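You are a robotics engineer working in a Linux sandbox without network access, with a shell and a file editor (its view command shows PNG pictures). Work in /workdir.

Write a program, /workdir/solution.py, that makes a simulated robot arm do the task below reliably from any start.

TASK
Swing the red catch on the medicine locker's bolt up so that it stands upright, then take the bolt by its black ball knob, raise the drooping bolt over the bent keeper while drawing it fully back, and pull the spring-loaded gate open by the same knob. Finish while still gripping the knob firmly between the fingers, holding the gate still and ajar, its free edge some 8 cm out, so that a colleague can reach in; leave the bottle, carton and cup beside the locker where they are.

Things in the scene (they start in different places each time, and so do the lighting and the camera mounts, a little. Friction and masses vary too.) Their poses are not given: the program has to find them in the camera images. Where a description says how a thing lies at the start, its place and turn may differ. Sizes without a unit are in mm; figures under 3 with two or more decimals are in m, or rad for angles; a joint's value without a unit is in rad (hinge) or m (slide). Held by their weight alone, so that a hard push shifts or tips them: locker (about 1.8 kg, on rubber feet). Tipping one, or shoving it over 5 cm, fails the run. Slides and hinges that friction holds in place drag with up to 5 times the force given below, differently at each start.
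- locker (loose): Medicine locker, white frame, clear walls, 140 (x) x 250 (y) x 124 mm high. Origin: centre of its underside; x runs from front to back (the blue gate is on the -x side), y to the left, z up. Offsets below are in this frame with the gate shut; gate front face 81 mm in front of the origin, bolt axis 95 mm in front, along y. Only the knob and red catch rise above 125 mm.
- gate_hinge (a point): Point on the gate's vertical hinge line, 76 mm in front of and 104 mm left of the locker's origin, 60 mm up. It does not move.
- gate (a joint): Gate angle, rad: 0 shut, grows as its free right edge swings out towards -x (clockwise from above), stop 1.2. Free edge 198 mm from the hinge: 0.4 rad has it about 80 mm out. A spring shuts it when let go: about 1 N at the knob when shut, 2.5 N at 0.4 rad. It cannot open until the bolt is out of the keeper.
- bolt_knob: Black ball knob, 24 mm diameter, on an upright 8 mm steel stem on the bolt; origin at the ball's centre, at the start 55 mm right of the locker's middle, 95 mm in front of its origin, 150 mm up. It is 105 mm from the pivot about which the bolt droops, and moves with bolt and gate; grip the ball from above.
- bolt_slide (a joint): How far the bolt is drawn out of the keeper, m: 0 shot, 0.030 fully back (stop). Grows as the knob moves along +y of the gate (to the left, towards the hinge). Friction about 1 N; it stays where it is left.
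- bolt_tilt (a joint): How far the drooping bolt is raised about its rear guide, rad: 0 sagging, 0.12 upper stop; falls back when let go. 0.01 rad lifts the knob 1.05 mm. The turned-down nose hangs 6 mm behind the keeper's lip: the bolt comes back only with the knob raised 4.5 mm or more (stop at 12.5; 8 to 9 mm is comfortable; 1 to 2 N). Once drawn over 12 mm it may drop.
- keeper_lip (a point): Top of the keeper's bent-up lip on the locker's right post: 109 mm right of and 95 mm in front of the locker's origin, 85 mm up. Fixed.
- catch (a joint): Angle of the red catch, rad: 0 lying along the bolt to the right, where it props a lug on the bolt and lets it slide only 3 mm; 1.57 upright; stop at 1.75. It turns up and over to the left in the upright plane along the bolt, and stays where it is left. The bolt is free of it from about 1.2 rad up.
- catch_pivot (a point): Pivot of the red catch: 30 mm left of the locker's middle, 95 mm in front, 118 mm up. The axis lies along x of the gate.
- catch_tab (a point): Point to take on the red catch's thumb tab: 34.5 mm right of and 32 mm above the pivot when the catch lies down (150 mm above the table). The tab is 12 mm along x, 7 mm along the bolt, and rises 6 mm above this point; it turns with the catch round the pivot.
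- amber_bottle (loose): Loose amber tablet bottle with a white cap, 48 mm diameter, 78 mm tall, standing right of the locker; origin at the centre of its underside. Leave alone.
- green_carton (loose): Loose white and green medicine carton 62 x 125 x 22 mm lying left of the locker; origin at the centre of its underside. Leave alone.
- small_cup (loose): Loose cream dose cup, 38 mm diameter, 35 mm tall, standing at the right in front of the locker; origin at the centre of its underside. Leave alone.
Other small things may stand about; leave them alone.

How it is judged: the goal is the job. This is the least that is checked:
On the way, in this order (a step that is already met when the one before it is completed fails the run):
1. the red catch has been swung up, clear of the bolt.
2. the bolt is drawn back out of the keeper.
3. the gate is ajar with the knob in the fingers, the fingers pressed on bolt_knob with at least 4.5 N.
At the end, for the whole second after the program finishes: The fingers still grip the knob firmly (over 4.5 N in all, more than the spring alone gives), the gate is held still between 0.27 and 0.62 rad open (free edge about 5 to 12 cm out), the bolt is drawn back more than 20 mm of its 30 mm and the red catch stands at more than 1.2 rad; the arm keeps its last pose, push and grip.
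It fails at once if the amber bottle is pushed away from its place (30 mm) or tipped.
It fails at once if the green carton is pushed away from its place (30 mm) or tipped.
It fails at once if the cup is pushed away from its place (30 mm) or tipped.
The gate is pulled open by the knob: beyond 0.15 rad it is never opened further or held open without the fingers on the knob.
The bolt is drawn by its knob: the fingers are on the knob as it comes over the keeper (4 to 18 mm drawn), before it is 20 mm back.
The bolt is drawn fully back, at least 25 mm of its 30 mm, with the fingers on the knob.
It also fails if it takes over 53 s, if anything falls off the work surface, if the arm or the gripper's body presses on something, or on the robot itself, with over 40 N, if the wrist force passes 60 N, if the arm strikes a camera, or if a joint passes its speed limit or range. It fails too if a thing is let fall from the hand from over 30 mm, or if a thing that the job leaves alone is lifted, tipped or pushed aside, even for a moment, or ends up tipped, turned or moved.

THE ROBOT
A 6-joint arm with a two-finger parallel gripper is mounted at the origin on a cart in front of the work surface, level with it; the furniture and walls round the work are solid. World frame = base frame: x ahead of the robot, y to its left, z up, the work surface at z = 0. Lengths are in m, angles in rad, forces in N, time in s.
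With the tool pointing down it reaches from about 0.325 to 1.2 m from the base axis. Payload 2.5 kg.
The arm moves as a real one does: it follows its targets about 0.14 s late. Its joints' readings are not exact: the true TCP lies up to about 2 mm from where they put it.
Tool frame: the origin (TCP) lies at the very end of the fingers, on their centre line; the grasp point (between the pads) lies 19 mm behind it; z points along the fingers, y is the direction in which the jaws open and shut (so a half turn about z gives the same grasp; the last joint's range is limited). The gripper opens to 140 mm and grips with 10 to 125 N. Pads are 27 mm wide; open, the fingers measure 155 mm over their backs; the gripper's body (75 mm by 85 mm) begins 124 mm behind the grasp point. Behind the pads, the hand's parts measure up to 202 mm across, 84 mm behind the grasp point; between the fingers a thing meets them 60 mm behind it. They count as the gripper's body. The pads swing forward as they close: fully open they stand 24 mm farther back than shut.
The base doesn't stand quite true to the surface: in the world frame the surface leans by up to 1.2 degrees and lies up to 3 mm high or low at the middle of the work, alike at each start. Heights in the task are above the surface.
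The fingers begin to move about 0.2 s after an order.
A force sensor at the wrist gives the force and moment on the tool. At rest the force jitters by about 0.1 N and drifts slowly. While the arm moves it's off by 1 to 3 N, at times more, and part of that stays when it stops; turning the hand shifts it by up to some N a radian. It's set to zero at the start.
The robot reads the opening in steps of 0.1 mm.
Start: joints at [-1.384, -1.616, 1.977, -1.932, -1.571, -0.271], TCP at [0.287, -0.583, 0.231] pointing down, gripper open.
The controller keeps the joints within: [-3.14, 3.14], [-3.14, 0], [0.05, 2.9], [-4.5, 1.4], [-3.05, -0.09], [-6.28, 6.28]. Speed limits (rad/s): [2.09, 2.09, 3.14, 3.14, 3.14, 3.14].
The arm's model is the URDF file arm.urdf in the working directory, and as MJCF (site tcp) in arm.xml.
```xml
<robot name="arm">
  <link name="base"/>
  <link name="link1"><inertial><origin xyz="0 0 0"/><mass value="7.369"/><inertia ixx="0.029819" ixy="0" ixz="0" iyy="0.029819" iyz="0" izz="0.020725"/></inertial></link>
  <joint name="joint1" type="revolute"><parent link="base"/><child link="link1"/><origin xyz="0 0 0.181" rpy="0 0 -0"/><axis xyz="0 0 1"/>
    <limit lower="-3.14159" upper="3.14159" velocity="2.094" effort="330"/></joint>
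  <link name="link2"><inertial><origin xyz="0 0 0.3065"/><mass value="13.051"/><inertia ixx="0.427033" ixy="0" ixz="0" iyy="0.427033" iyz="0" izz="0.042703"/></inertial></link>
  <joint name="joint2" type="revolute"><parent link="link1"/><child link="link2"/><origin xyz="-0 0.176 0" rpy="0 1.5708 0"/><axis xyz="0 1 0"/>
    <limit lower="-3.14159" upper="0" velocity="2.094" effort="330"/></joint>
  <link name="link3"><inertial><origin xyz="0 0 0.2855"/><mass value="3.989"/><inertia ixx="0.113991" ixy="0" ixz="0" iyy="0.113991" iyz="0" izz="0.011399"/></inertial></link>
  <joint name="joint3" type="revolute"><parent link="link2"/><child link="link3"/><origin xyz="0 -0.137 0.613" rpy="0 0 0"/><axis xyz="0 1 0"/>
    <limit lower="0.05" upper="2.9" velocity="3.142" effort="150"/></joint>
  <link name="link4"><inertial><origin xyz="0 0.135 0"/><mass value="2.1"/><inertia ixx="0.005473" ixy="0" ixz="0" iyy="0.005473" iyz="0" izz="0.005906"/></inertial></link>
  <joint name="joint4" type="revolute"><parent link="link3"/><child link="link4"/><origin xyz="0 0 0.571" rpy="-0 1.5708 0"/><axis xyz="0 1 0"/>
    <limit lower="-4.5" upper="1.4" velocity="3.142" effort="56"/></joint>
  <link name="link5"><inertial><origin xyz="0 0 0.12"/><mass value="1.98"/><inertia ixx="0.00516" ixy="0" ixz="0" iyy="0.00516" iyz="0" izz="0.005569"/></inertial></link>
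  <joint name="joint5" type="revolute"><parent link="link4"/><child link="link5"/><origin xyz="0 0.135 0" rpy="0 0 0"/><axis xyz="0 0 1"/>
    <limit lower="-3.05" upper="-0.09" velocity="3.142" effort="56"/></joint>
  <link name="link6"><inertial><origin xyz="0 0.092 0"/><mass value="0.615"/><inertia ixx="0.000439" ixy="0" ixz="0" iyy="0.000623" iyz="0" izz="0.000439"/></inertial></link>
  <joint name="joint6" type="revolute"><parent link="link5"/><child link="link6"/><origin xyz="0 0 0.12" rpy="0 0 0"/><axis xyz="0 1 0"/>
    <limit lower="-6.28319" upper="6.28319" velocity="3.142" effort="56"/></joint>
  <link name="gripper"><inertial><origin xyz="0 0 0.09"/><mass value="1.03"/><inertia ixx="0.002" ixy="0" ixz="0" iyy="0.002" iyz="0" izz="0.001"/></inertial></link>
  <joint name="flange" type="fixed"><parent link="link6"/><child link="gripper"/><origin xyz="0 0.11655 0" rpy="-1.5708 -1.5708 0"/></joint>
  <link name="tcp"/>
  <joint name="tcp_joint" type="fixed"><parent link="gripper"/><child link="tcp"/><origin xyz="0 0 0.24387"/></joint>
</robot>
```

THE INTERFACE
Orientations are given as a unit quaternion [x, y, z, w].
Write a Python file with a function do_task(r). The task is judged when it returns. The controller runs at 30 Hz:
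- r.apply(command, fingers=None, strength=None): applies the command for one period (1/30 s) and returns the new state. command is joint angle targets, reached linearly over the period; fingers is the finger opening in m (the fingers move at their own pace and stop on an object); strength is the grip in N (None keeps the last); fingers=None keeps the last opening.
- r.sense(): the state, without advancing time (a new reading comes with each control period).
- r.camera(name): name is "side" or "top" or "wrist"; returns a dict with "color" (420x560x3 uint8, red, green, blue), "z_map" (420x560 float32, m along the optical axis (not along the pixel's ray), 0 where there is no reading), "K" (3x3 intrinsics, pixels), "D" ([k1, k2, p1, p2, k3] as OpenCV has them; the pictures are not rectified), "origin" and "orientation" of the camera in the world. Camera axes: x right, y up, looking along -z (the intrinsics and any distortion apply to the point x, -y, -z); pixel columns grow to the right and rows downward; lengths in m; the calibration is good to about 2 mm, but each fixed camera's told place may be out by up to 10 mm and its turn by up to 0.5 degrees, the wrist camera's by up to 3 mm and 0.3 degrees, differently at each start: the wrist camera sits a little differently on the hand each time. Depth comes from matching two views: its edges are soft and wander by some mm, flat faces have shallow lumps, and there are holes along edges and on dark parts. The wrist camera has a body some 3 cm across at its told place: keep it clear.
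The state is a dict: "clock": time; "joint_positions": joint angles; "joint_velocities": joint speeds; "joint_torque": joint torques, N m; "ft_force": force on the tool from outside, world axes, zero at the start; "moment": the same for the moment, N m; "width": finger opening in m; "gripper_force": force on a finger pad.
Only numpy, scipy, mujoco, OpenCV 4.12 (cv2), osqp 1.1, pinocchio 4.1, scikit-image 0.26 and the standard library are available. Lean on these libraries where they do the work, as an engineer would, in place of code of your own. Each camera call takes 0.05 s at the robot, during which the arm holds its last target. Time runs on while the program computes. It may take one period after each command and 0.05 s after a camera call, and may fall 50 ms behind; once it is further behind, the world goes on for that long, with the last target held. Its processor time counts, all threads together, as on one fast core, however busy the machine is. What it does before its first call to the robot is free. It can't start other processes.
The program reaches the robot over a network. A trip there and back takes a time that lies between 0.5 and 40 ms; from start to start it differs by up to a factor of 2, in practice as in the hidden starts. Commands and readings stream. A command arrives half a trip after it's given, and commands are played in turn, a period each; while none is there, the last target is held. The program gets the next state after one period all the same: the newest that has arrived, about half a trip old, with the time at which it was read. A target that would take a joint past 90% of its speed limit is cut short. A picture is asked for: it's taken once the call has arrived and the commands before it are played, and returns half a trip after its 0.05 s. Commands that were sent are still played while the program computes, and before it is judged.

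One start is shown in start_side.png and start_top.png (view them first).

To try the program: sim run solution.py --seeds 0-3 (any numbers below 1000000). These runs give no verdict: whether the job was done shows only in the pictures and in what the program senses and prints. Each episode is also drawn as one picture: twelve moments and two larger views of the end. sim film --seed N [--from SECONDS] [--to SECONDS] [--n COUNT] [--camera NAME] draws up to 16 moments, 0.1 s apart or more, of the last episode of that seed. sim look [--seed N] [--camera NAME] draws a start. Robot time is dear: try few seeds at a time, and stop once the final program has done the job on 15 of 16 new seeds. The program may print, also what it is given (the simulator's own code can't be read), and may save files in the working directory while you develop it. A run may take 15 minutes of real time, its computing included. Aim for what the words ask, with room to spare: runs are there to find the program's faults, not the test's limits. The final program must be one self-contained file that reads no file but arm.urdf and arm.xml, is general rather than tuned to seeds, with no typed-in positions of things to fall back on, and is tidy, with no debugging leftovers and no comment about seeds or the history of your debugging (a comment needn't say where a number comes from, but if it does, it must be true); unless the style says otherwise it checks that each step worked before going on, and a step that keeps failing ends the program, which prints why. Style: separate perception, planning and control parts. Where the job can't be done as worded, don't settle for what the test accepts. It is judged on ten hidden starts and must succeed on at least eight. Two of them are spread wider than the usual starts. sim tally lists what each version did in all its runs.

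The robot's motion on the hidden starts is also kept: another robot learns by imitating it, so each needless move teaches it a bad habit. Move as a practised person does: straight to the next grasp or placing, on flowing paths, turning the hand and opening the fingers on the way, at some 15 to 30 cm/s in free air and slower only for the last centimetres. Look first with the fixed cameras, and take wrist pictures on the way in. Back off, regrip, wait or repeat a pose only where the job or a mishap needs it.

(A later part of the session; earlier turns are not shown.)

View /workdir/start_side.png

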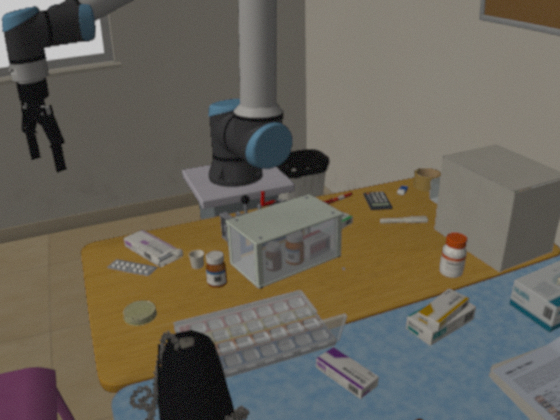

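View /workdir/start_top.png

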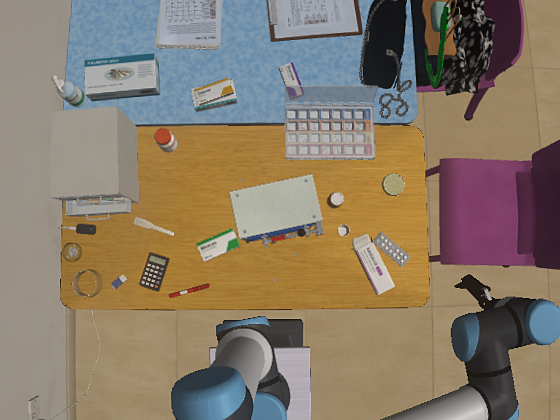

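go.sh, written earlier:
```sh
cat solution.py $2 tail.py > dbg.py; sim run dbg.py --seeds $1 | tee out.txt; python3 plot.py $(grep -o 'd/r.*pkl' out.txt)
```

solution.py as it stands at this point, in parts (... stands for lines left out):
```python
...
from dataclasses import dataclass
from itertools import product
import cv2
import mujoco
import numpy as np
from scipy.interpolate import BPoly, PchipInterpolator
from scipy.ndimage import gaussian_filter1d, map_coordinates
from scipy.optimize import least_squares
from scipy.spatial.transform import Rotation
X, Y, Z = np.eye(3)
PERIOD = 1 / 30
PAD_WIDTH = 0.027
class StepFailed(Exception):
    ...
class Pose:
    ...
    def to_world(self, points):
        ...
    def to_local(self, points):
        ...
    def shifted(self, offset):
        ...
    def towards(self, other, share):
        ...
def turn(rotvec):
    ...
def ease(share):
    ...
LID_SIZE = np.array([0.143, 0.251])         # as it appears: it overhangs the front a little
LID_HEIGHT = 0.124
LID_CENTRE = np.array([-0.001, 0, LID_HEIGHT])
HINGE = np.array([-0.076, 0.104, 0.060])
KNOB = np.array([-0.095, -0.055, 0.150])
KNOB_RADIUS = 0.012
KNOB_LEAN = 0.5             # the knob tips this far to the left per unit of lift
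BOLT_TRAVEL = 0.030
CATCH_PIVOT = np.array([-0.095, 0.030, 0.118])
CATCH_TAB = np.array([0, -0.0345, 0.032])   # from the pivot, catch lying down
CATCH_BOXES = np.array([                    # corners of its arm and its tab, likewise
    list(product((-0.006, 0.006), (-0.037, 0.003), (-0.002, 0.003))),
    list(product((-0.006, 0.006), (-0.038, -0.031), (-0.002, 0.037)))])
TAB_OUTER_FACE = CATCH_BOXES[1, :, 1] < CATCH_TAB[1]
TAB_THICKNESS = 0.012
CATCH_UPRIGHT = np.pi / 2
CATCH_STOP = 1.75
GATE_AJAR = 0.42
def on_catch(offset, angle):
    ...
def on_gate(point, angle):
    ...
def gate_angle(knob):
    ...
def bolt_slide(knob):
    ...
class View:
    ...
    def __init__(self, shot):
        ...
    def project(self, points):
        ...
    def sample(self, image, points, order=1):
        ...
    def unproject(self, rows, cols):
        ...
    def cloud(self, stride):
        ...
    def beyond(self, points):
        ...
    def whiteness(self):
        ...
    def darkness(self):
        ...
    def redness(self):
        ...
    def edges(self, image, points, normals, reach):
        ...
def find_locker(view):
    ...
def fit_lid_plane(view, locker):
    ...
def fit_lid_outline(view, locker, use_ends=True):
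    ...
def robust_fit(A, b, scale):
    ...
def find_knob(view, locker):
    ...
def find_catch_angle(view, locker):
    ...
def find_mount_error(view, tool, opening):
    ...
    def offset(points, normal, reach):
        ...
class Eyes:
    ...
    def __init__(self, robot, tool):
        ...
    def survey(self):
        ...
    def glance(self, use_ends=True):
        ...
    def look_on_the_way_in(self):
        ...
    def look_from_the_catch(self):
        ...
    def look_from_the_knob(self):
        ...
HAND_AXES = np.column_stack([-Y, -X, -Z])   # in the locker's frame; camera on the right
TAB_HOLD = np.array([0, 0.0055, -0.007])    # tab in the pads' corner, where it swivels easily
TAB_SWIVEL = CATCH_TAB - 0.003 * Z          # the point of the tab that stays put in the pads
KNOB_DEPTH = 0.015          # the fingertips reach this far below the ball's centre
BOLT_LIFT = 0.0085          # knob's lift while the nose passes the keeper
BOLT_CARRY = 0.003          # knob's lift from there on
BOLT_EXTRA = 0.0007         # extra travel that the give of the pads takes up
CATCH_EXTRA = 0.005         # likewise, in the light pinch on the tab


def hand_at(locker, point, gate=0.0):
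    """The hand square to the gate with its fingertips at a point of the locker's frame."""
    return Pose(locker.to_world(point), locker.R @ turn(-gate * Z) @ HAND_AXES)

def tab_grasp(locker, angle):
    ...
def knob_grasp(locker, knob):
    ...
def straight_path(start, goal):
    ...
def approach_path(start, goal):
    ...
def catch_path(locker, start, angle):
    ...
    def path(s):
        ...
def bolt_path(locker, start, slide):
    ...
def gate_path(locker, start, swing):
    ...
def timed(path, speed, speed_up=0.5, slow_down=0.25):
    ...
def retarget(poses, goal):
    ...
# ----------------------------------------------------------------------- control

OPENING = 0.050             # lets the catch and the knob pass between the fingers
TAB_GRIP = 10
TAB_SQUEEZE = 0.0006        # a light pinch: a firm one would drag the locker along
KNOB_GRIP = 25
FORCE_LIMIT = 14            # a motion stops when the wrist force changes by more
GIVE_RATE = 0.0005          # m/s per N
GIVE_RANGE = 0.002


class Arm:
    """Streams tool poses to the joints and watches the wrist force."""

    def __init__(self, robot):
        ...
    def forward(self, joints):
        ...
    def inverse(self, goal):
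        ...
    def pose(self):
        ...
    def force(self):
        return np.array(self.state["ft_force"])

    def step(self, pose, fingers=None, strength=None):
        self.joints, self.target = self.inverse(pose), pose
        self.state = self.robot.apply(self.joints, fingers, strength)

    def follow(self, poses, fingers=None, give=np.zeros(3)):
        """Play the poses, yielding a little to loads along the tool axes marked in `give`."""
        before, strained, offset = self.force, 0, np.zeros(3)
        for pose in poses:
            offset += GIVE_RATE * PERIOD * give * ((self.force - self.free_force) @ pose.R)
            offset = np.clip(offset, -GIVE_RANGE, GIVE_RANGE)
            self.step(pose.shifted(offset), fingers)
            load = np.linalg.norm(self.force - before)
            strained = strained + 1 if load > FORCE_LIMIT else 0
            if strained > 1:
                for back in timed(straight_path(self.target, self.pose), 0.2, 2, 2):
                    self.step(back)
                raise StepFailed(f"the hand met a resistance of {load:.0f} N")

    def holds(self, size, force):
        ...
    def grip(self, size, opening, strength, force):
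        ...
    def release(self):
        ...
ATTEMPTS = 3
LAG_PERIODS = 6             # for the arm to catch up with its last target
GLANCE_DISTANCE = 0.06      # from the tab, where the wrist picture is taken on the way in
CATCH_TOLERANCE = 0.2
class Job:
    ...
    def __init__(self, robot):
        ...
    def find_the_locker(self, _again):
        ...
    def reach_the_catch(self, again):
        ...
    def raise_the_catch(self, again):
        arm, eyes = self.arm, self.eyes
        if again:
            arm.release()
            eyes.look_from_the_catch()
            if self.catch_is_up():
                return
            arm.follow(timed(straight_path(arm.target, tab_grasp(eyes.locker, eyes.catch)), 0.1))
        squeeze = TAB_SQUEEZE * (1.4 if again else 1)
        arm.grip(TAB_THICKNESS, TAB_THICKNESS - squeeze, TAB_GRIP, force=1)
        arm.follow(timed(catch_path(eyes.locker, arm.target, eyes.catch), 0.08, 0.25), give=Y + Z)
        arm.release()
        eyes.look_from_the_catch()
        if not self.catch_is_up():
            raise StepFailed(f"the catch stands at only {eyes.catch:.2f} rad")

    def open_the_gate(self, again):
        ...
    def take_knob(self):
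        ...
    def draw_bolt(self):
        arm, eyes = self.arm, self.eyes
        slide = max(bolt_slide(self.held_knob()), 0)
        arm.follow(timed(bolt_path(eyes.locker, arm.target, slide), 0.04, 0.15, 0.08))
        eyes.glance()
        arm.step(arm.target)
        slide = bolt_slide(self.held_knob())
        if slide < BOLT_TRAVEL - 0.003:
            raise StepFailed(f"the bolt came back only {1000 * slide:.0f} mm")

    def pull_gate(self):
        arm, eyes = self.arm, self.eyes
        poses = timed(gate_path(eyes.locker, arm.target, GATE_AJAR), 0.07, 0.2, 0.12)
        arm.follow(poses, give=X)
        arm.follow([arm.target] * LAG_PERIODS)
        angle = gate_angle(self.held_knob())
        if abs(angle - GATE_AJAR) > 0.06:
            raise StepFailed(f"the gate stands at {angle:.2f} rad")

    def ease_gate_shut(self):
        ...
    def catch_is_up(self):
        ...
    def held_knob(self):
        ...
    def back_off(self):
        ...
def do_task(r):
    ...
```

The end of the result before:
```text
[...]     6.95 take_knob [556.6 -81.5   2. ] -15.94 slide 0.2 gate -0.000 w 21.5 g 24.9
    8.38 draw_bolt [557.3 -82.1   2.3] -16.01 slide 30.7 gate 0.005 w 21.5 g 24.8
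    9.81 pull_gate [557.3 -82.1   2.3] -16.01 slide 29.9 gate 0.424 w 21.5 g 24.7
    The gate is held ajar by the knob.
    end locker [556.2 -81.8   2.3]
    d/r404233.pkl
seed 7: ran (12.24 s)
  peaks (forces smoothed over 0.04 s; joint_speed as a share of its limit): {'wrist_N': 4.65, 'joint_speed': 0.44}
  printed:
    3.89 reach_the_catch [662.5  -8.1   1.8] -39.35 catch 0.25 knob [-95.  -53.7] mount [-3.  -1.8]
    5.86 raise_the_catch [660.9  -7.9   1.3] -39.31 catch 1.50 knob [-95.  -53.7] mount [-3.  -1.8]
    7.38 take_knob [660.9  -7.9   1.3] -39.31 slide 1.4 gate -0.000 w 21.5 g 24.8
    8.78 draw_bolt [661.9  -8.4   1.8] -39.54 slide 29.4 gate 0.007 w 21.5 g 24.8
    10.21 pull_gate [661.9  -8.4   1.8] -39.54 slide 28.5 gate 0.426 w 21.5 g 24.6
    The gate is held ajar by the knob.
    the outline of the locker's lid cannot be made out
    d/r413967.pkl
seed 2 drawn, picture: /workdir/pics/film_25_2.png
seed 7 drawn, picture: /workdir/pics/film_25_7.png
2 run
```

```bash
cd /workdir; python3 - <<'E'
s=open('solution.py').read()
def R(a,b):
    global s
    assert s.count(a)==1,a
    s=s.replace(a,b)
R('CATCH_EXTRA = 0.005 ','CATCH_EXTRA = 0.006 ')
R('give=np.zeros(3)):','give=np.zeros(3), limit=FORCE_LIMIT):')
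R('load > FORCE_LIMIT','load > limit')
R('GIVE_RATE = ','BOLT_FORCE_LIMIT = 8        # above the bolt\'s friction\nGIVE_RATE = ')
R('0.04, 0.15, 0.08))','0.04, 0.15, 0.08), limit=BOLT_FORCE_LIMIT)')
R('''        arm.follow(timed(bolt_path(eyes.locker, arm.target, slide), 0.04, 0.15, 0.08), limit''','''        path = bolt_path(eyes.locker, arm.target, slide)
        arm.follow(timed(path, 0.04, speed_up=0.15, slow_down=0.08), limit''')
R('''        arm.follow(timed(catch_path(eyes.locker, arm.target, eyes.catch), 0.08, 0.25)''','''        path = catch_path(eyes.locker, arm.target, eyes.catch)
        arm.follow(timed(path, 0.08, speed_up=0.25)''')
R('''        poses = timed(gate_path(eyes.locker, arm.target, GATE_AJAR), 0.07, 0.2, 0.12)
        arm.follow(poses,''','''        path = gate_path(eyes.locker, arm.target, GATE_AJAR)
        arm.follow(timed(path, 0.07, speed_up=0.2, slow_down=0.12),''')
R('0.2, 2, 2)','0.2, speed_up=2, slow_down=2)')
open('solution.py','w').write(s)
E
cat > fault.py <<'E'
_bp=bolt_path;_n=[]
def bolt_path(l,s,x):
    _n.append(1)
    return _bp(l,s,x) if len(_n)>1 else straight_path(s,Pose(s.p+l.R@(.03*Y),s.R))
E
bash go.sh 3 fault.py; sed -n '/^# -* planning/,$p' solution.py
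```

```text
seed 3: ran (13.47 s)
  peaks (forces smoothed over 0.04 s; joint_speed as a share of its limit): {'wrist_N': 10.62, 'joint_speed': 0.33}
  printed:
    3.44 reach_the_catch [543.7 -36.1   5.6] -3.65 catch 0.15 knob [-95.  -54.7] mount [-2.6 -1. ]
    5.47 raise_the_catch [542.  -35.2   4.7] -3.51 catch 1.48 knob [-95.  -54.7] mount [-2.6 -1. ]
    7.03 take_knob [542.  -35.2   4.7] -3.51 slide 0.2 gate -0.001 w 21.4 g 25.0
    7.57 draw_bolt [542.  -35.2   4.7] -3.51 slide 5.0 gate -0.003 w 21.4 g 25.0
    Try 1 to open the gate failed: the hand met a resistance of 11 N.
    8.59 take_knob [542.7 -34.7   5.2] -4.21 slide 0.8 gate -0.006 w 21.4 g 24.9
    10.02 draw_bolt [542.3 -33.8   5.2] -4.20 slide 29.8 gate -0.009 w 21.4 g 25.0
    11.45 pull_gate [542.3 -33.8   5.2] -4.20 slide 29.1 gate 0.410 w 21.4 g 24.8
    The gate is held ajar by the knob.
    end locker [541.1 -33.9   5.2]
    d/r418985.pkl
seed 3 drawn, picture: /workdir/pics/film_26_3.png
1 run
# ---------------------------------------------------------------------- planning
# A path is a function from progress (0 to 1) to the tool's pose.

HAND_AXES = np.column_stack([-Y, -X, -Z])   # in the locker's frame; camera on the right
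TAB_HOLD = np.array([0, 0.0055, -0.007])    # tab in the pads' corner, where it swivels easily
TAB_SWIVEL = CATCH_TAB - 0.003 * Z          # the point of the tab that stays put in the pads
KNOB_DEPTH = 0.015          # the fingertips reach this far below the ball's centre
BOLT_LIFT = 0.0085          # knob's lift while the nose passes the keeper
BOLT_CARRY = 0.003          # knob's lift from there on
BOLT_EXTRA = 0.0007         # extra travel that the give of the pads takes up
CATCH_EXTRA = 0.006         # likewise, in the light pinch on the tab


def hand_at(locker, point, gate=0.0):
    """The hand square to the gate with its fingertips at a point of the locker's frame."""
    return Pose(locker.to_world(point), locker.R @ turn(-gate * Z) @ HAND_AXES)


def tab_grasp(locker, angle):
    return hand_at(locker, on_catch(CATCH_TAB, angle) + TAB_HOLD)


def knob_grasp(locker, knob):
    return hand_at(locker, knob - KNOB_DEPTH * Z)


def straight_path(start, goal):
    return lambda s: start.towards(goal, s)


def approach_path(start, goal):
    """One sweep above the things on the table that comes down on the goal."""
    cruise = max(start.p[2], goal.p[2] + 0.11)
    above = np.r_[goal.p[:2], cruise]
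    near = above + 0.1 * (start.p - above)
    curve = BPoly(np.array([start.p, (start.p + above) / 2, near, above, goal.p])[:, None], [0, 1])
    return lambda s: Pose(curve(s), start.towards(goal, ease(s / 0.7)).R)


def catch_path(locker, start, angle):
    """Carry the tab round the pivot until upright; it swivels between the pads."""
    def path(s):
        moved = on_catch(TAB_SWIVEL, angle + s * (CATCH_UPRIGHT - angle)) - on_catch(TAB_SWIVEL, angle)
        return Pose(start.p + locker.R @ (moved + s * CATCH_EXTRA * Y), start.R)
    return path


def bolt_path(locker, start, slide):
    """Lift the knob, draw it over the keeper, and ease it down towards the stop."""
    rest = BOLT_TRAVEL + BOLT_EXTRA - slide
    high = BOLT_LIFT if slide < BOLT_TRAVEL / 2 else BOLT_CARRY
    drawn = rest * np.array([0, 0, 0.1, 0.6, 1])
    lift = np.array([0, 0.7 * high, high, high, BOLT_CARRY])
    moves = np.outer(drawn + KNOB_LEAN * lift, Y) + np.outer(lift, Z)
    curve = PchipInterpolator([0, 0.17, 0.3, 0.7, 1], moves)
    return lambda s: Pose(start.p + locker.R @ curve(s), start.R)


def gate_path(locker, start, swing):
    """Swing the hand about the hinge, turning it with the gate."""
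    point = locker.to_local(start.p)
    return lambda s: Pose(locker.to_world(on_gate(point, s * swing)),
                          turn(-s * swing * locker.R[:, 2]) @ start.R)


def timed(path, speed, speed_up=0.5, slow_down=0.25):
    """The path's poses, one per control period, from rest to rest."""
    progress = np.linspace(0, 1, 41)
    steps = np.linalg.norm(np.diff([path(s).p for s in progress], axis=0), axis=1)
    distance = np.r_[0, np.cumsum(steps + 1e-6)]
    length = distance[-1]
    speed = min(speed, np.sqrt(2 * length / (1 / speed_up + 1 / slow_down)))
    rise, fall = speed / speed_up, speed / slow_down
    duration = max(length / speed + (rise + fall) / 2, 0.2)
    times = np.arange(PERIOD / 2, duration, PERIOD)
    covered = np.cumsum(ease(times / rise) * ease((duration - times) / fall))
    return [path(s) for s in PchipInterpolator(distance, progress)(covered / covered[-1] * length)]


def retarget(poses, goal):
    """Bend the rest of a motion so that it ends at a corrected goal."""
    shift, rotation = goal.p - poses[-1].p, goal.R @ poses[-1].R.T
    for i, pose in enumerate(poses, 1):
        yield pose.towards(Pose(pose.p + shift, rotation @ pose.R), ease(2 * i / len(poses)))


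# ----------------------------------------------------------------------- control

OPENING = 0.050             # lets the catch and the knob pass between the fingers
TAB_GRIP = 10
TAB_SQUEEZE = 0.0006        # a light pinch: a firm one would drag the locker along
KNOB_GRIP = 25
FORCE_LIMIT = 14            # a motion stops when the wrist force changes by more
BOLT_FORCE_LIMIT = 8        # above the bolt's friction
GIVE_RATE = 0.0005          # m/s per N
GIVE_RANGE = 0.002


class Arm:
    """Streams tool poses to the joints and watches the wrist force."""

    def __init__(self, robot):
        self.robot = robot
        self.model = mujoco.MjModel.from_xml_path("arm.xml")
        self.data = mujoco.MjData(self.model)
        self.state = robot.sense()
        self.joints = np.array(self.state["joint_positions"])
        self.target = self.forward(self.joints)
        self.free_force = self.force        # the reading with nothing in the hand

    def forward(self, joints):
        self.data.qpos[:] = joints
        mujoco.mj_kinematics(self.model, self.data)
        site = self.data.site("tcp")
        return Pose(site.xpos.copy(), site.xmat.reshape(3, 3).copy())

    def inverse(self, goal):
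        joints, jacobian = self.joints.copy(), np.zeros((6, 6))
        for _ in range(10):
            pose = self.forward(joints)
            error = np.r_[goal.p - pose.p, Rotation.from_matrix(goal.R @ pose.R.T).as_rotvec()]
            if np.abs(error).max() < 1e-6:
                return joints
            mujoco.mj_comPos(self.model, self.data)
            mujoco.mj_jacSite(self.model, self.data, jacobian[:3], jacobian[3:], self.model.site("tcp").id)
            joints = np.clip(joints + np.linalg.solve(jacobian, error), *self.model.jnt_range.T)
        raise StepFailed("the pose is out of the arm's reach")

    @property
    def pose(self):
        return self.forward(self.state["joint_positions"])

    @property
    def force(self):
        return np.array(self.state["ft_force"])

    def step(self, pose, fingers=None, strength=None):
        self.joints, self.target = self.inverse(pose), pose
        self.state = self.robot.apply(self.joints, fingers, strength)

    def follow(self, poses, fingers=None, give=np.zeros(3), limit=FORCE_LIMIT):
        """Play the poses, yielding a little to loads along the tool axes marked in `give`."""
        before, strained, offset = self.force, 0, np.zeros(3)
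        for pose in poses:
            offset += GIVE_RATE * PERIOD * give * ((self.force - self.free_force) @ pose.R)
            offset = np.clip(offset, -GIVE_RANGE, GIVE_RANGE)
            self.step(pose.shifted(offset), fingers)
            load = np.linalg.norm(self.force - before)
            strained = strained + 1 if load > limit else 0
            if strained > 1:
                for back in timed(straight_path(self.target, self.pose), 0.2, speed_up=2, slow_down=2):
                    self.step(back)
                raise StepFailed(f"the hand met a resistance of {load:.0f} N")

    def holds(self, size, force):
        return abs(self.state["width"] - size) < 0.005 and self.state["gripper_force"] > force

    def grip(self, size, opening, strength, force):
        """Close towards `opening` until a thing of known size is held with `force`."""
        for _ in range(45):
            width = self.state["width"]
            if width > size + 0.006:
                self.free_force = (self.free_force + self.force) / 2
            self.step(self.target, opening, strength)
            still = abs(self.state["width"] - width) < 0.0003
            if still and self.holds(size, force):
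                return
        raise StepFailed(f"the fingers closed to {1000 * self.state['width']:.0f} mm, not {1000 * size:.0f} mm")

    def release(self):
        for _ in range(45):
            if self.state["width"] > OPENING - 0.001:
                return
            self.step(self.target, OPENING)
        raise StepFailed("the fingers do not open")


# -------------------------------------------------------------------------- task

ATTEMPTS = 3
LAG_PERIODS = 6             # for the arm to catch up with its last target
GLANCE_DISTANCE = 0.06      # from the tab, where the wrist picture is taken on the way in
CATCH_TOLERANCE = 0.2


class Job:
    """The steps of the job; each checks its result and may be tried again."""

    def __init__(self, robot):
        self.arm = Arm(robot)
        self.eyes = Eyes(robot, self.arm.pose)

    def find_the_locker(self, _again):
        self.eyes.survey()

    def reach_the_catch(self, again):
        arm, eyes = self.arm, self.eyes
        if again:
            self.back_off()
        goal = tab_grasp(eyes.locker, 0.0)
        poses = timed(approach_path(arm.target, goal), 0.29, slow_down=0.18)
        far = sum(np.linalg.norm(pose.p - goal.p) > GLANCE_DISTANCE for pose in poses)
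        arm.follow(poses[:far], OPENING)
        eyes.look_on_the_way_in()
        arm.follow(retarget(poses[far:], tab_grasp(eyes.locker, eyes.catch)))

    def raise_the_catch(self, again):
        arm, eyes = self.arm, self.eyes
        if again:
            arm.release()
            eyes.look_from_the_catch()
            if self.catch_is_up():
                return
            arm.follow(timed(straight_path(arm.target, tab_grasp(eyes.locker, eyes.catch)), 0.1))
        squeeze = TAB_SQUEEZE * (1.4 if again else 1)
        arm.grip(TAB_THICKNESS, TAB_THICKNESS - squeeze, TAB_GRIP, force=1)
        path = catch_path(eyes.locker, arm.target, eyes.catch)
        arm.follow(timed(path, 0.08, speed_up=0.25), give=Y + Z)
        arm.release()
        eyes.look_from_the_catch()
        if not self.catch_is_up():
            raise StepFailed(f"the catch stands at only {eyes.catch:.2f} rad")

    def open_the_gate(self, again):
        if again:
            self.ease_gate_shut()
            self.arm.release()
            self.eyes.look_from_the_knob()
        self.take_knob()
        self.draw_bolt()
        self.pull_gate()

    def take_knob(self):
        arm, goal = self.arm, knob_grasp(self.eyes.locker, self.eyes.knob)
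        arm.follow(timed(straight_path(arm.target, goal), 0.2, slow_down=0.35))
        arm.grip(2 * KNOB_RADIUS, 0.0, KNOB_GRIP, force=KNOB_GRIP / 2)

    def draw_bolt(self):
        arm, eyes = self.arm, self.eyes
        slide = max(bolt_slide(self.held_knob()), 0)
        path = bolt_path(eyes.locker, arm.target, slide)
        arm.follow(timed(path, 0.04, speed_up=0.15, slow_down=0.08), limit=BOLT_FORCE_LIMIT)
        eyes.glance()
        arm.step(arm.target)
        slide = bolt_slide(self.held_knob())
        if slide < BOLT_TRAVEL - 0.003:
            raise StepFailed(f"the bolt came back only {1000 * slide:.0f} mm")

    def pull_gate(self):
        arm, eyes = self.arm, self.eyes
        path = gate_path(eyes.locker, arm.target, GATE_AJAR)
        arm.follow(timed(path, 0.07, speed_up=0.2, slow_down=0.12), give=X)
        arm.follow([arm.target] * LAG_PERIODS)
        angle = gate_angle(self.held_knob())
        if abs(angle - GATE_AJAR) > 0.06:
            raise StepFailed(f"the gate stands at {angle:.2f} rad")

    def ease_gate_shut(self):
        """Keeps an open gate from slamming when the knob is let go."""
        arm = self.arm
        angle = gate_angle(self.eyes.locker.to_local(arm.target.p))
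        if angle > 0.03:
            arm.follow(timed(gate_path(self.eyes.locker, arm.target, -angle), 0.05),
                       None if arm.holds(2 * KNOB_RADIUS, 1) else OPENING)

    def catch_is_up(self):
        return self.eyes.catch > CATCH_UPRIGHT - CATCH_TOLERANCE

    def held_knob(self):
        """The gripped ball's centre in the locker's frame."""
        if not self.arm.holds(2 * KNOB_RADIUS, KNOB_GRIP / 2):
            raise StepFailed("the knob slipped out of the fingers")
        return self.eyes.locker.to_local(self.arm.pose.p) + KNOB_DEPTH * Z

    def back_off(self):
        start = self.arm.target
        self.arm.follow(timed(straight_path(start, Pose(start.p + 0.05 * Z, start.R)), 0.15))


def do_task(r):
    job = Job(r)
    for step in (job.find_the_locker, job.reach_the_catch, job.raise_the_catch, job.open_the_gate):
        name = step.__name__.replace("_", " ")
        for attempt in range(ATTEMPTS):
            try:
                step(attempt > 0)
                break
            except StepFailed as why:
                print(f"Try {attempt + 1} to {name} failed: {why}.")
        else:
            print(f"Stopped: could not {name}.")
            return
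    print("The gate is held ajar by the knob.")
```

```bash
cd /workdir; python3 - <<'E'
s=open('solution.py').read()
def R(a,b):
    global s
    assert s.count(a)==1,a
    s=s.replace(a,b)
R('point, gate=0.0):','point):');R(' @ turn(-gate * Z) @ ',' @ ');R('square to the gate','square to the shut gate')
R('''    print("The gate is held ajar by the knob.")''','''    knob = job.held_knob()
    print(f"Holding the gate at {gate_angle(knob):.2f} rad with a grip of "
          f"{job.arm.state['gripper_force']:.0f} N; bolt {1000 * bolt_slide(knob):.0f} mm back, "
          f"catch at {job.eyes.catch:.2f} rad.")''')
open('solution.py','w').write(s)
E
sim run solution.py --seeds 100-107
```

```text
seed 100: ran (11.3 s)
  peaks (forces smoothed over 0.04 s; joint_speed as a share of its limit): {'wrist_N': 7.24, 'joint_speed': 0.3}
  printed:
    Holding the gate at 0.42 rad with a grip of 25 N; bolt 30 mm back, catch at 1.55 rad.
seed 101: ran (11.09 s)
  peaks (forces smoothed over 0.04 s; joint_speed as a share of its limit): {'wrist_N': 4.98, 'joint_speed': 0.33}
  printed:
    Holding the gate at 0.42 rad with a grip of 25 N; bolt 30 mm back, catch at 1.48 rad.
seed 102: ran (11.25 s)
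  peaks (forces smoothed over 0.04 s; joint_speed as a share of its limit): {'wrist_N': 5.53, 'joint_speed': 0.32}
  printed:
    Holding the gate at 0.42 rad with a grip of 25 N; bolt 29 mm back, catch at 1.48 rad.
seed 103: ran (10.86 s)
  peaks (forces smoothed over 0.04 s; joint_speed as a share of its limit): {'wrist_N': 4.41, 'joint_speed': 0.25}
  printed:
    Holding the gate at 0.43 rad with a grip of 25 N; bolt 29 mm back, catch at 1.50 rad.
seed 104: ran (11.82 s)
  peaks (forces smoothed over 0.04 s; joint_speed as a share of its limit): {'wrist_N': 4.17, 'joint_speed': 0.37}
  printed:
    Holding the gate at 0.43 rad with a grip of 25 N; bolt 30 mm back, catch at 1.50 rad.
seed 105: ran (11.52 s)
  peaks (forces smoothed over 0.04 s; joint_speed as a share of its limit): {'wrist_N': 4.76, 'joint_speed': 0.43}
  printed:
    Holding the gate at 0.43 rad with a grip of 25 N; bolt 29 mm back, catch at 1.45 rad.
seed 106: ran (11.12 s)
  peaks (forces smoothed over 0.04 s; joint_speed as a share of its limit): {'wrist_N': 4.77, 'joint_speed': 0.32}
  printed:
    Holding the gate at 0.43 rad with a grip of 25 N; bolt 29 mm back, catch at 1.58 rad.
seed 107: ran (11.26 s)
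  peaks (forces smoothed over 0.04 s; joint_speed as a share of its limit): {'wrist_N': 4.65, 'joint_speed': 0.41}
  printed:
    Holding the gate at 0.42 rad with a grip of 25 N; bolt 29 mm back, catch at 1.43 rad.
seed 100 drawn, picture: /workdir/pics/film_34_100.png
seed 101 drawn, picture: /workdir/pics/film_34_101.png
seed 102 drawn, picture: /workdir/pics/film_34_102.png
seed 103 drawn, picture: /workdir/pics/film_34_103.png
seed 104 drawn, picture: /workdir/pics/film_34_104.png
seed 105 drawn, picture: /workdir/pics/film_34_105.png
seed 106 drawn, picture: /workdir/pics/film_34_106.png
seed 107 drawn, picture: /workdir/pics/film_34_107.png
8 run
```

```bash
cd /workdir; sim run solution.py --seeds 108-115 | grep -v drawn; python3 - <<'E'
import cv2,glob,numpy as np
I=[cv2.imread(glob.glob(f'pics/film_*_{s}.png')[0]) for s in range(100,116)]
g=lambda T,n:np.vstack([np.hstack(T[i:i+n]) for i in range(0,16,n)])
cv2.imwrite('pics/a.png',g([cv2.resize(i[675:,:600],(480,360),interpolation=cv2.INTER_AREA) for i in I],4))
cv2.imwrite('pics/b.png',g([cv2.resize(cv2.addWeighted(cv2.absdiff(i[:225,:300],i[450:675,900:]),3,i[:225,:300],.3,0)[70:205,40:220],(480,360)) for i in I],4))
E
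sim tally
```

View /workdir/pics/a.png

View /workdir/pics/b.png

```text
seed 108: ran (11.56 s)
  peaks (forces smoothed over 0.04 s; joint_speed as a share of its limit): {'wrist_N': 5.98, 'joint_speed': 0.4}
  printed:
    Holding the gate at 0.42 rad with a grip of 25 N; bolt 30 mm back, catch at 1.53 rad.
seed 109: ran (11.59 s)
  peaks (forces smoothed over 0.04 s; joint_speed as a share of its limit): {'wrist_N': 4.81, 'joint_speed': 0.34}
  printed:
    Holding the gate at 0.43 rad with a grip of 25 N; bolt 29 mm back, catch at 1.50 rad.
seed 110: ran (11.13 s)
  peaks (forces smoothed over 0.04 s; joint_speed as a share of its limit): {'wrist_N': 5.07, 'joint_speed': 0.29}
  printed:
    Holding the gate at 0.42 rad with a grip of 25 N; bolt 28 mm back, catch at 1.48 rad.
seed 111: ran (10.97 s)
  peaks (forces smoothed over 0.04 s; joint_speed as a share of its limit): {'wrist_N': 4.01, 'joint_speed': 0.26}
  printed:
    Holding the gate at 0.42 rad with a grip of 25 N; bolt 29 mm back, catch at 1.58 rad.
seed 112: ran (11.92 s)
  peaks (forces smoothed over 0.04 s; joint_speed as a share of its limit): {'wrist_N': 3.98, 'joint_speed': 0.43}
  printed:
    Holding the gate at 0.42 rad with a grip of 25 N; bolt 29 mm back, catch at 1.50 rad.
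seed 113: ran (11.28 s)
  peaks (forces smoothed over 0.04 s; joint_speed as a share of its limit): {'wrist_N': 4.9, 'joint_speed': 0.28}
  printed:
    Holding the gate at 0.42 rad with a grip of 25 N; bolt 29 mm back, catch at 1.53 rad.
seed 114: ran (11.03 s)
  peaks (forces smoothed over 0.04 s; joint_speed as a share of its limit): {'wrist_N': 4.79, 'joint_speed': 0.39}
  printed:
    Holding the gate at 0.43 rad with a grip of 25 N; bolt 30 mm back, catch at 1.60 rad.
seed 115: ran (11.52 s)
  peaks (forces smoothed over 0.04 s; joint_speed as a share of its limit): {'wrist_N': 5.11, 'joint_speed': 0.28}
  printed:
    Holding the gate at 0.42 rad with a grip of 25 N; bolt 30 mm back, catch at 1.48 rad.
8 run
version 1, grab.py: 4 runs, on seeds 0-3; peak wrist force 0 N, highest fall 0 mm, largest shift of a thing to be left alone 0 mm
version 2, probe.py: 2 runs, on seeds 0-1; peak wrist force 2 N, highest fall 0 mm, largest shift of a thing to be left alone 0 mm
version 3, dbg.py: 2 runs, on seeds 0-1; peak wrist force 14 N, highest fall 0 mm, largest shift of a thing to be left alone 1 mm
version 4, dbg.py: 2 runs, on seeds 0-1; peak wrist force 5 N, highest fall 0 mm, largest shift of a thing to be left alone 0 mm
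version 5, dbg.py: 5 runs, on seeds 2-6; peak wrist force 9 N, highest fall 0 mm, largest shift of a thing to be left alone 0 mm
version 6, dbg.py: 4 runs, on seeds 2,6-8; peak wrist force 8 N, highest fall 0 mm, largest shift of a thing to be left alone 0 mm
version 7, dbg.py: 4 runs, on seeds 1-2,7,9; peak wrist force 7 N, highest fall 0 mm, largest shift of a thing to be left alone 0 mm
version 8, dbg.py: 2 runs, on seeds 2,7; peak wrist force 5 N, highest fall 0 mm, largest shift of a thing to be left alone 0 mm
version 9, dbg.py: 1 runs, on seeds 3; peak wrist force 11 N, highest fall 0 mm, largest shift of a thing to be left alone 2 mm
version 10, solution.py as it stands: 16 runs, on seeds 100-115; peak wrist force 7 N, highest fall 0 mm, largest shift of a thing to be left alone 1 mm
```

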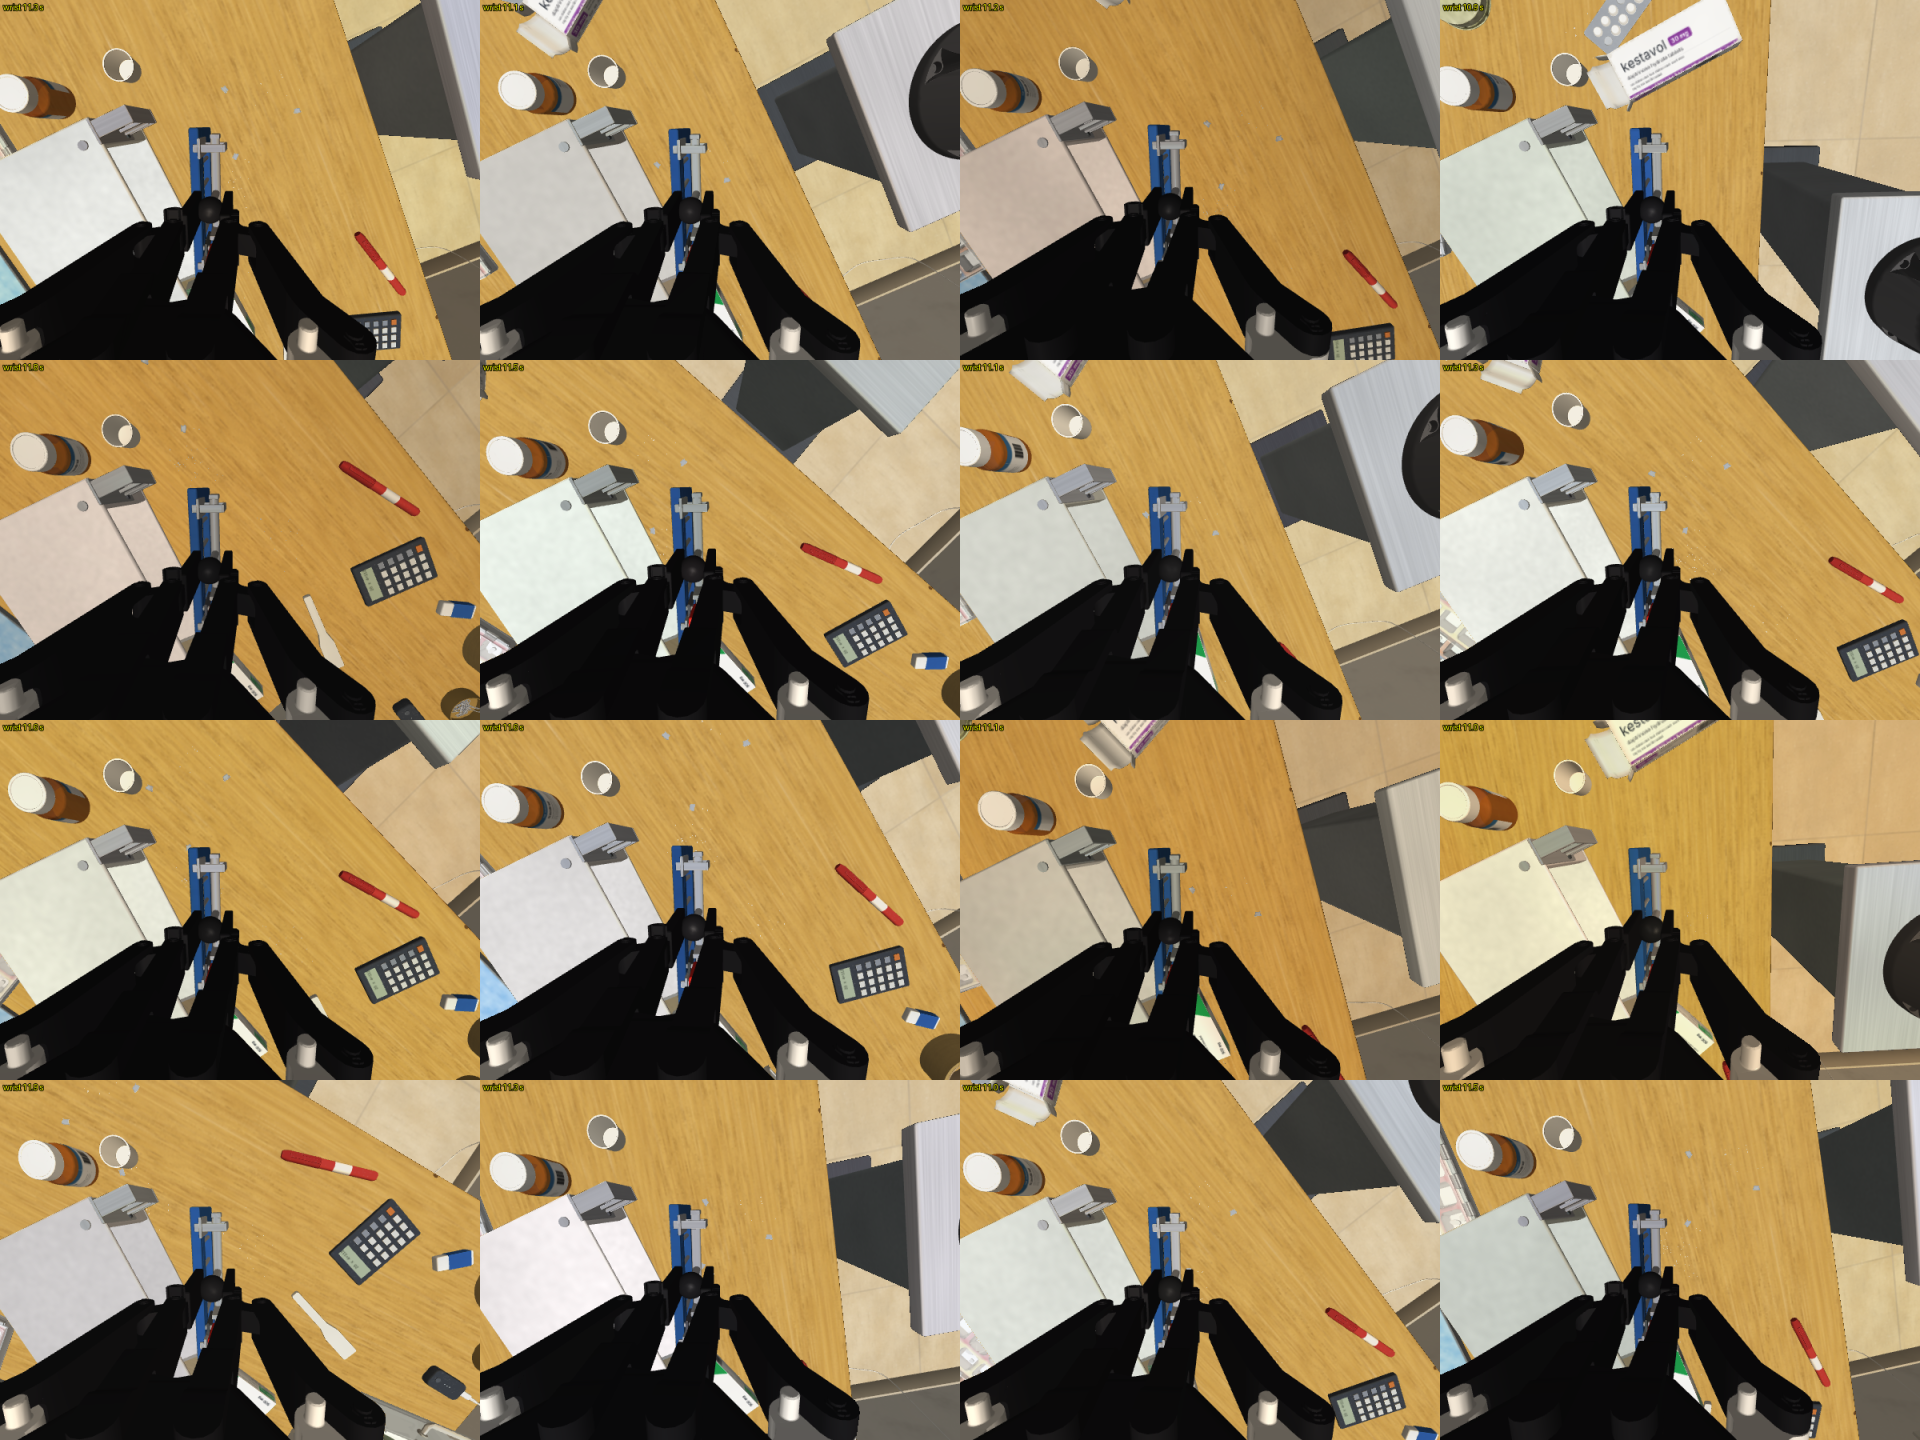

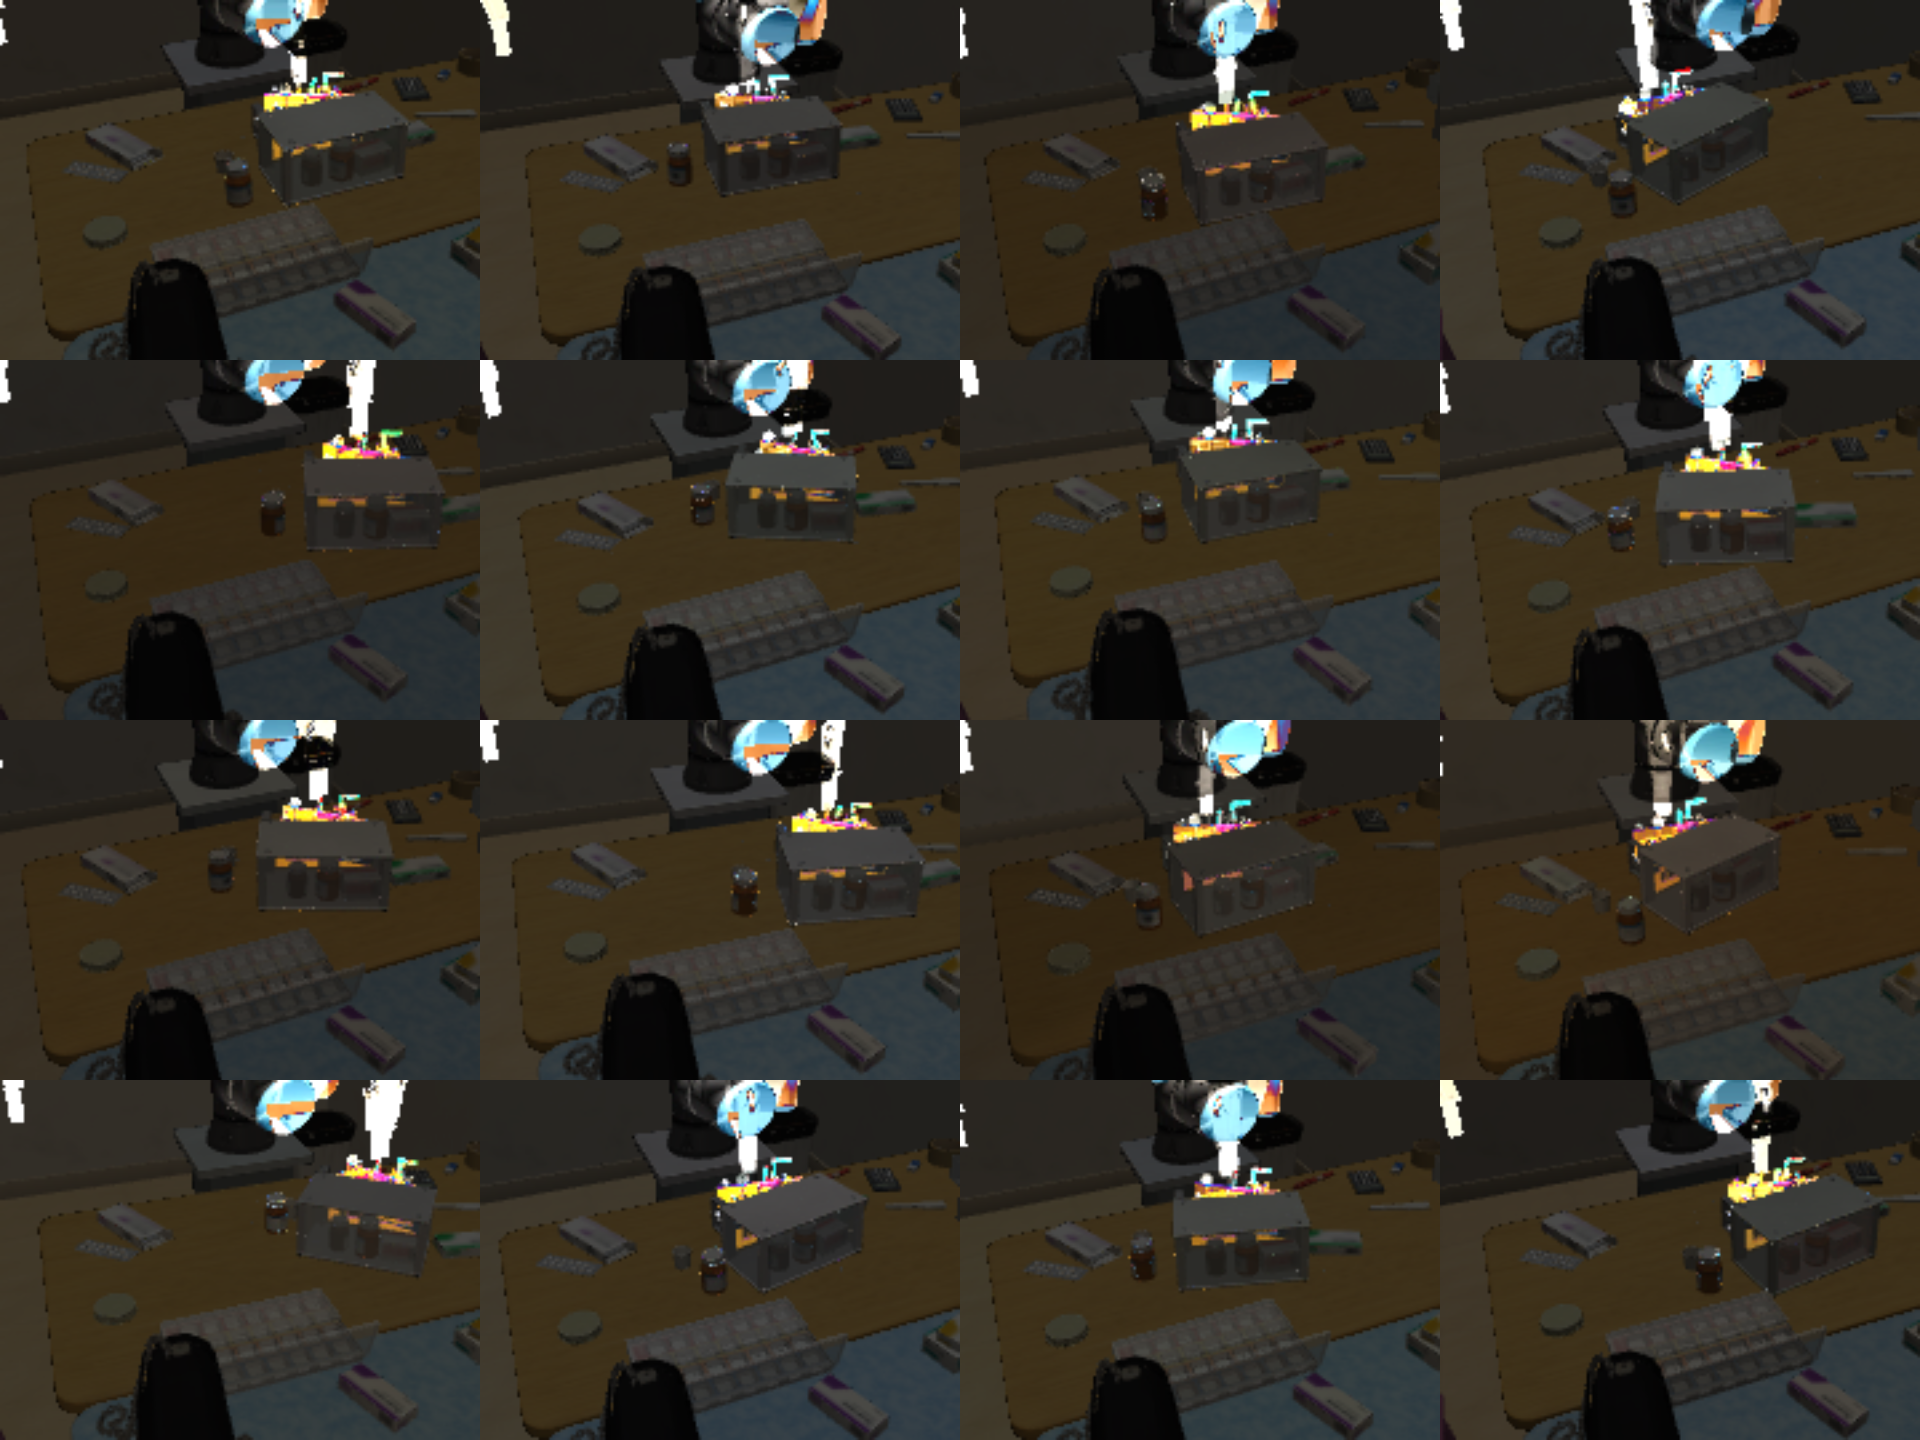

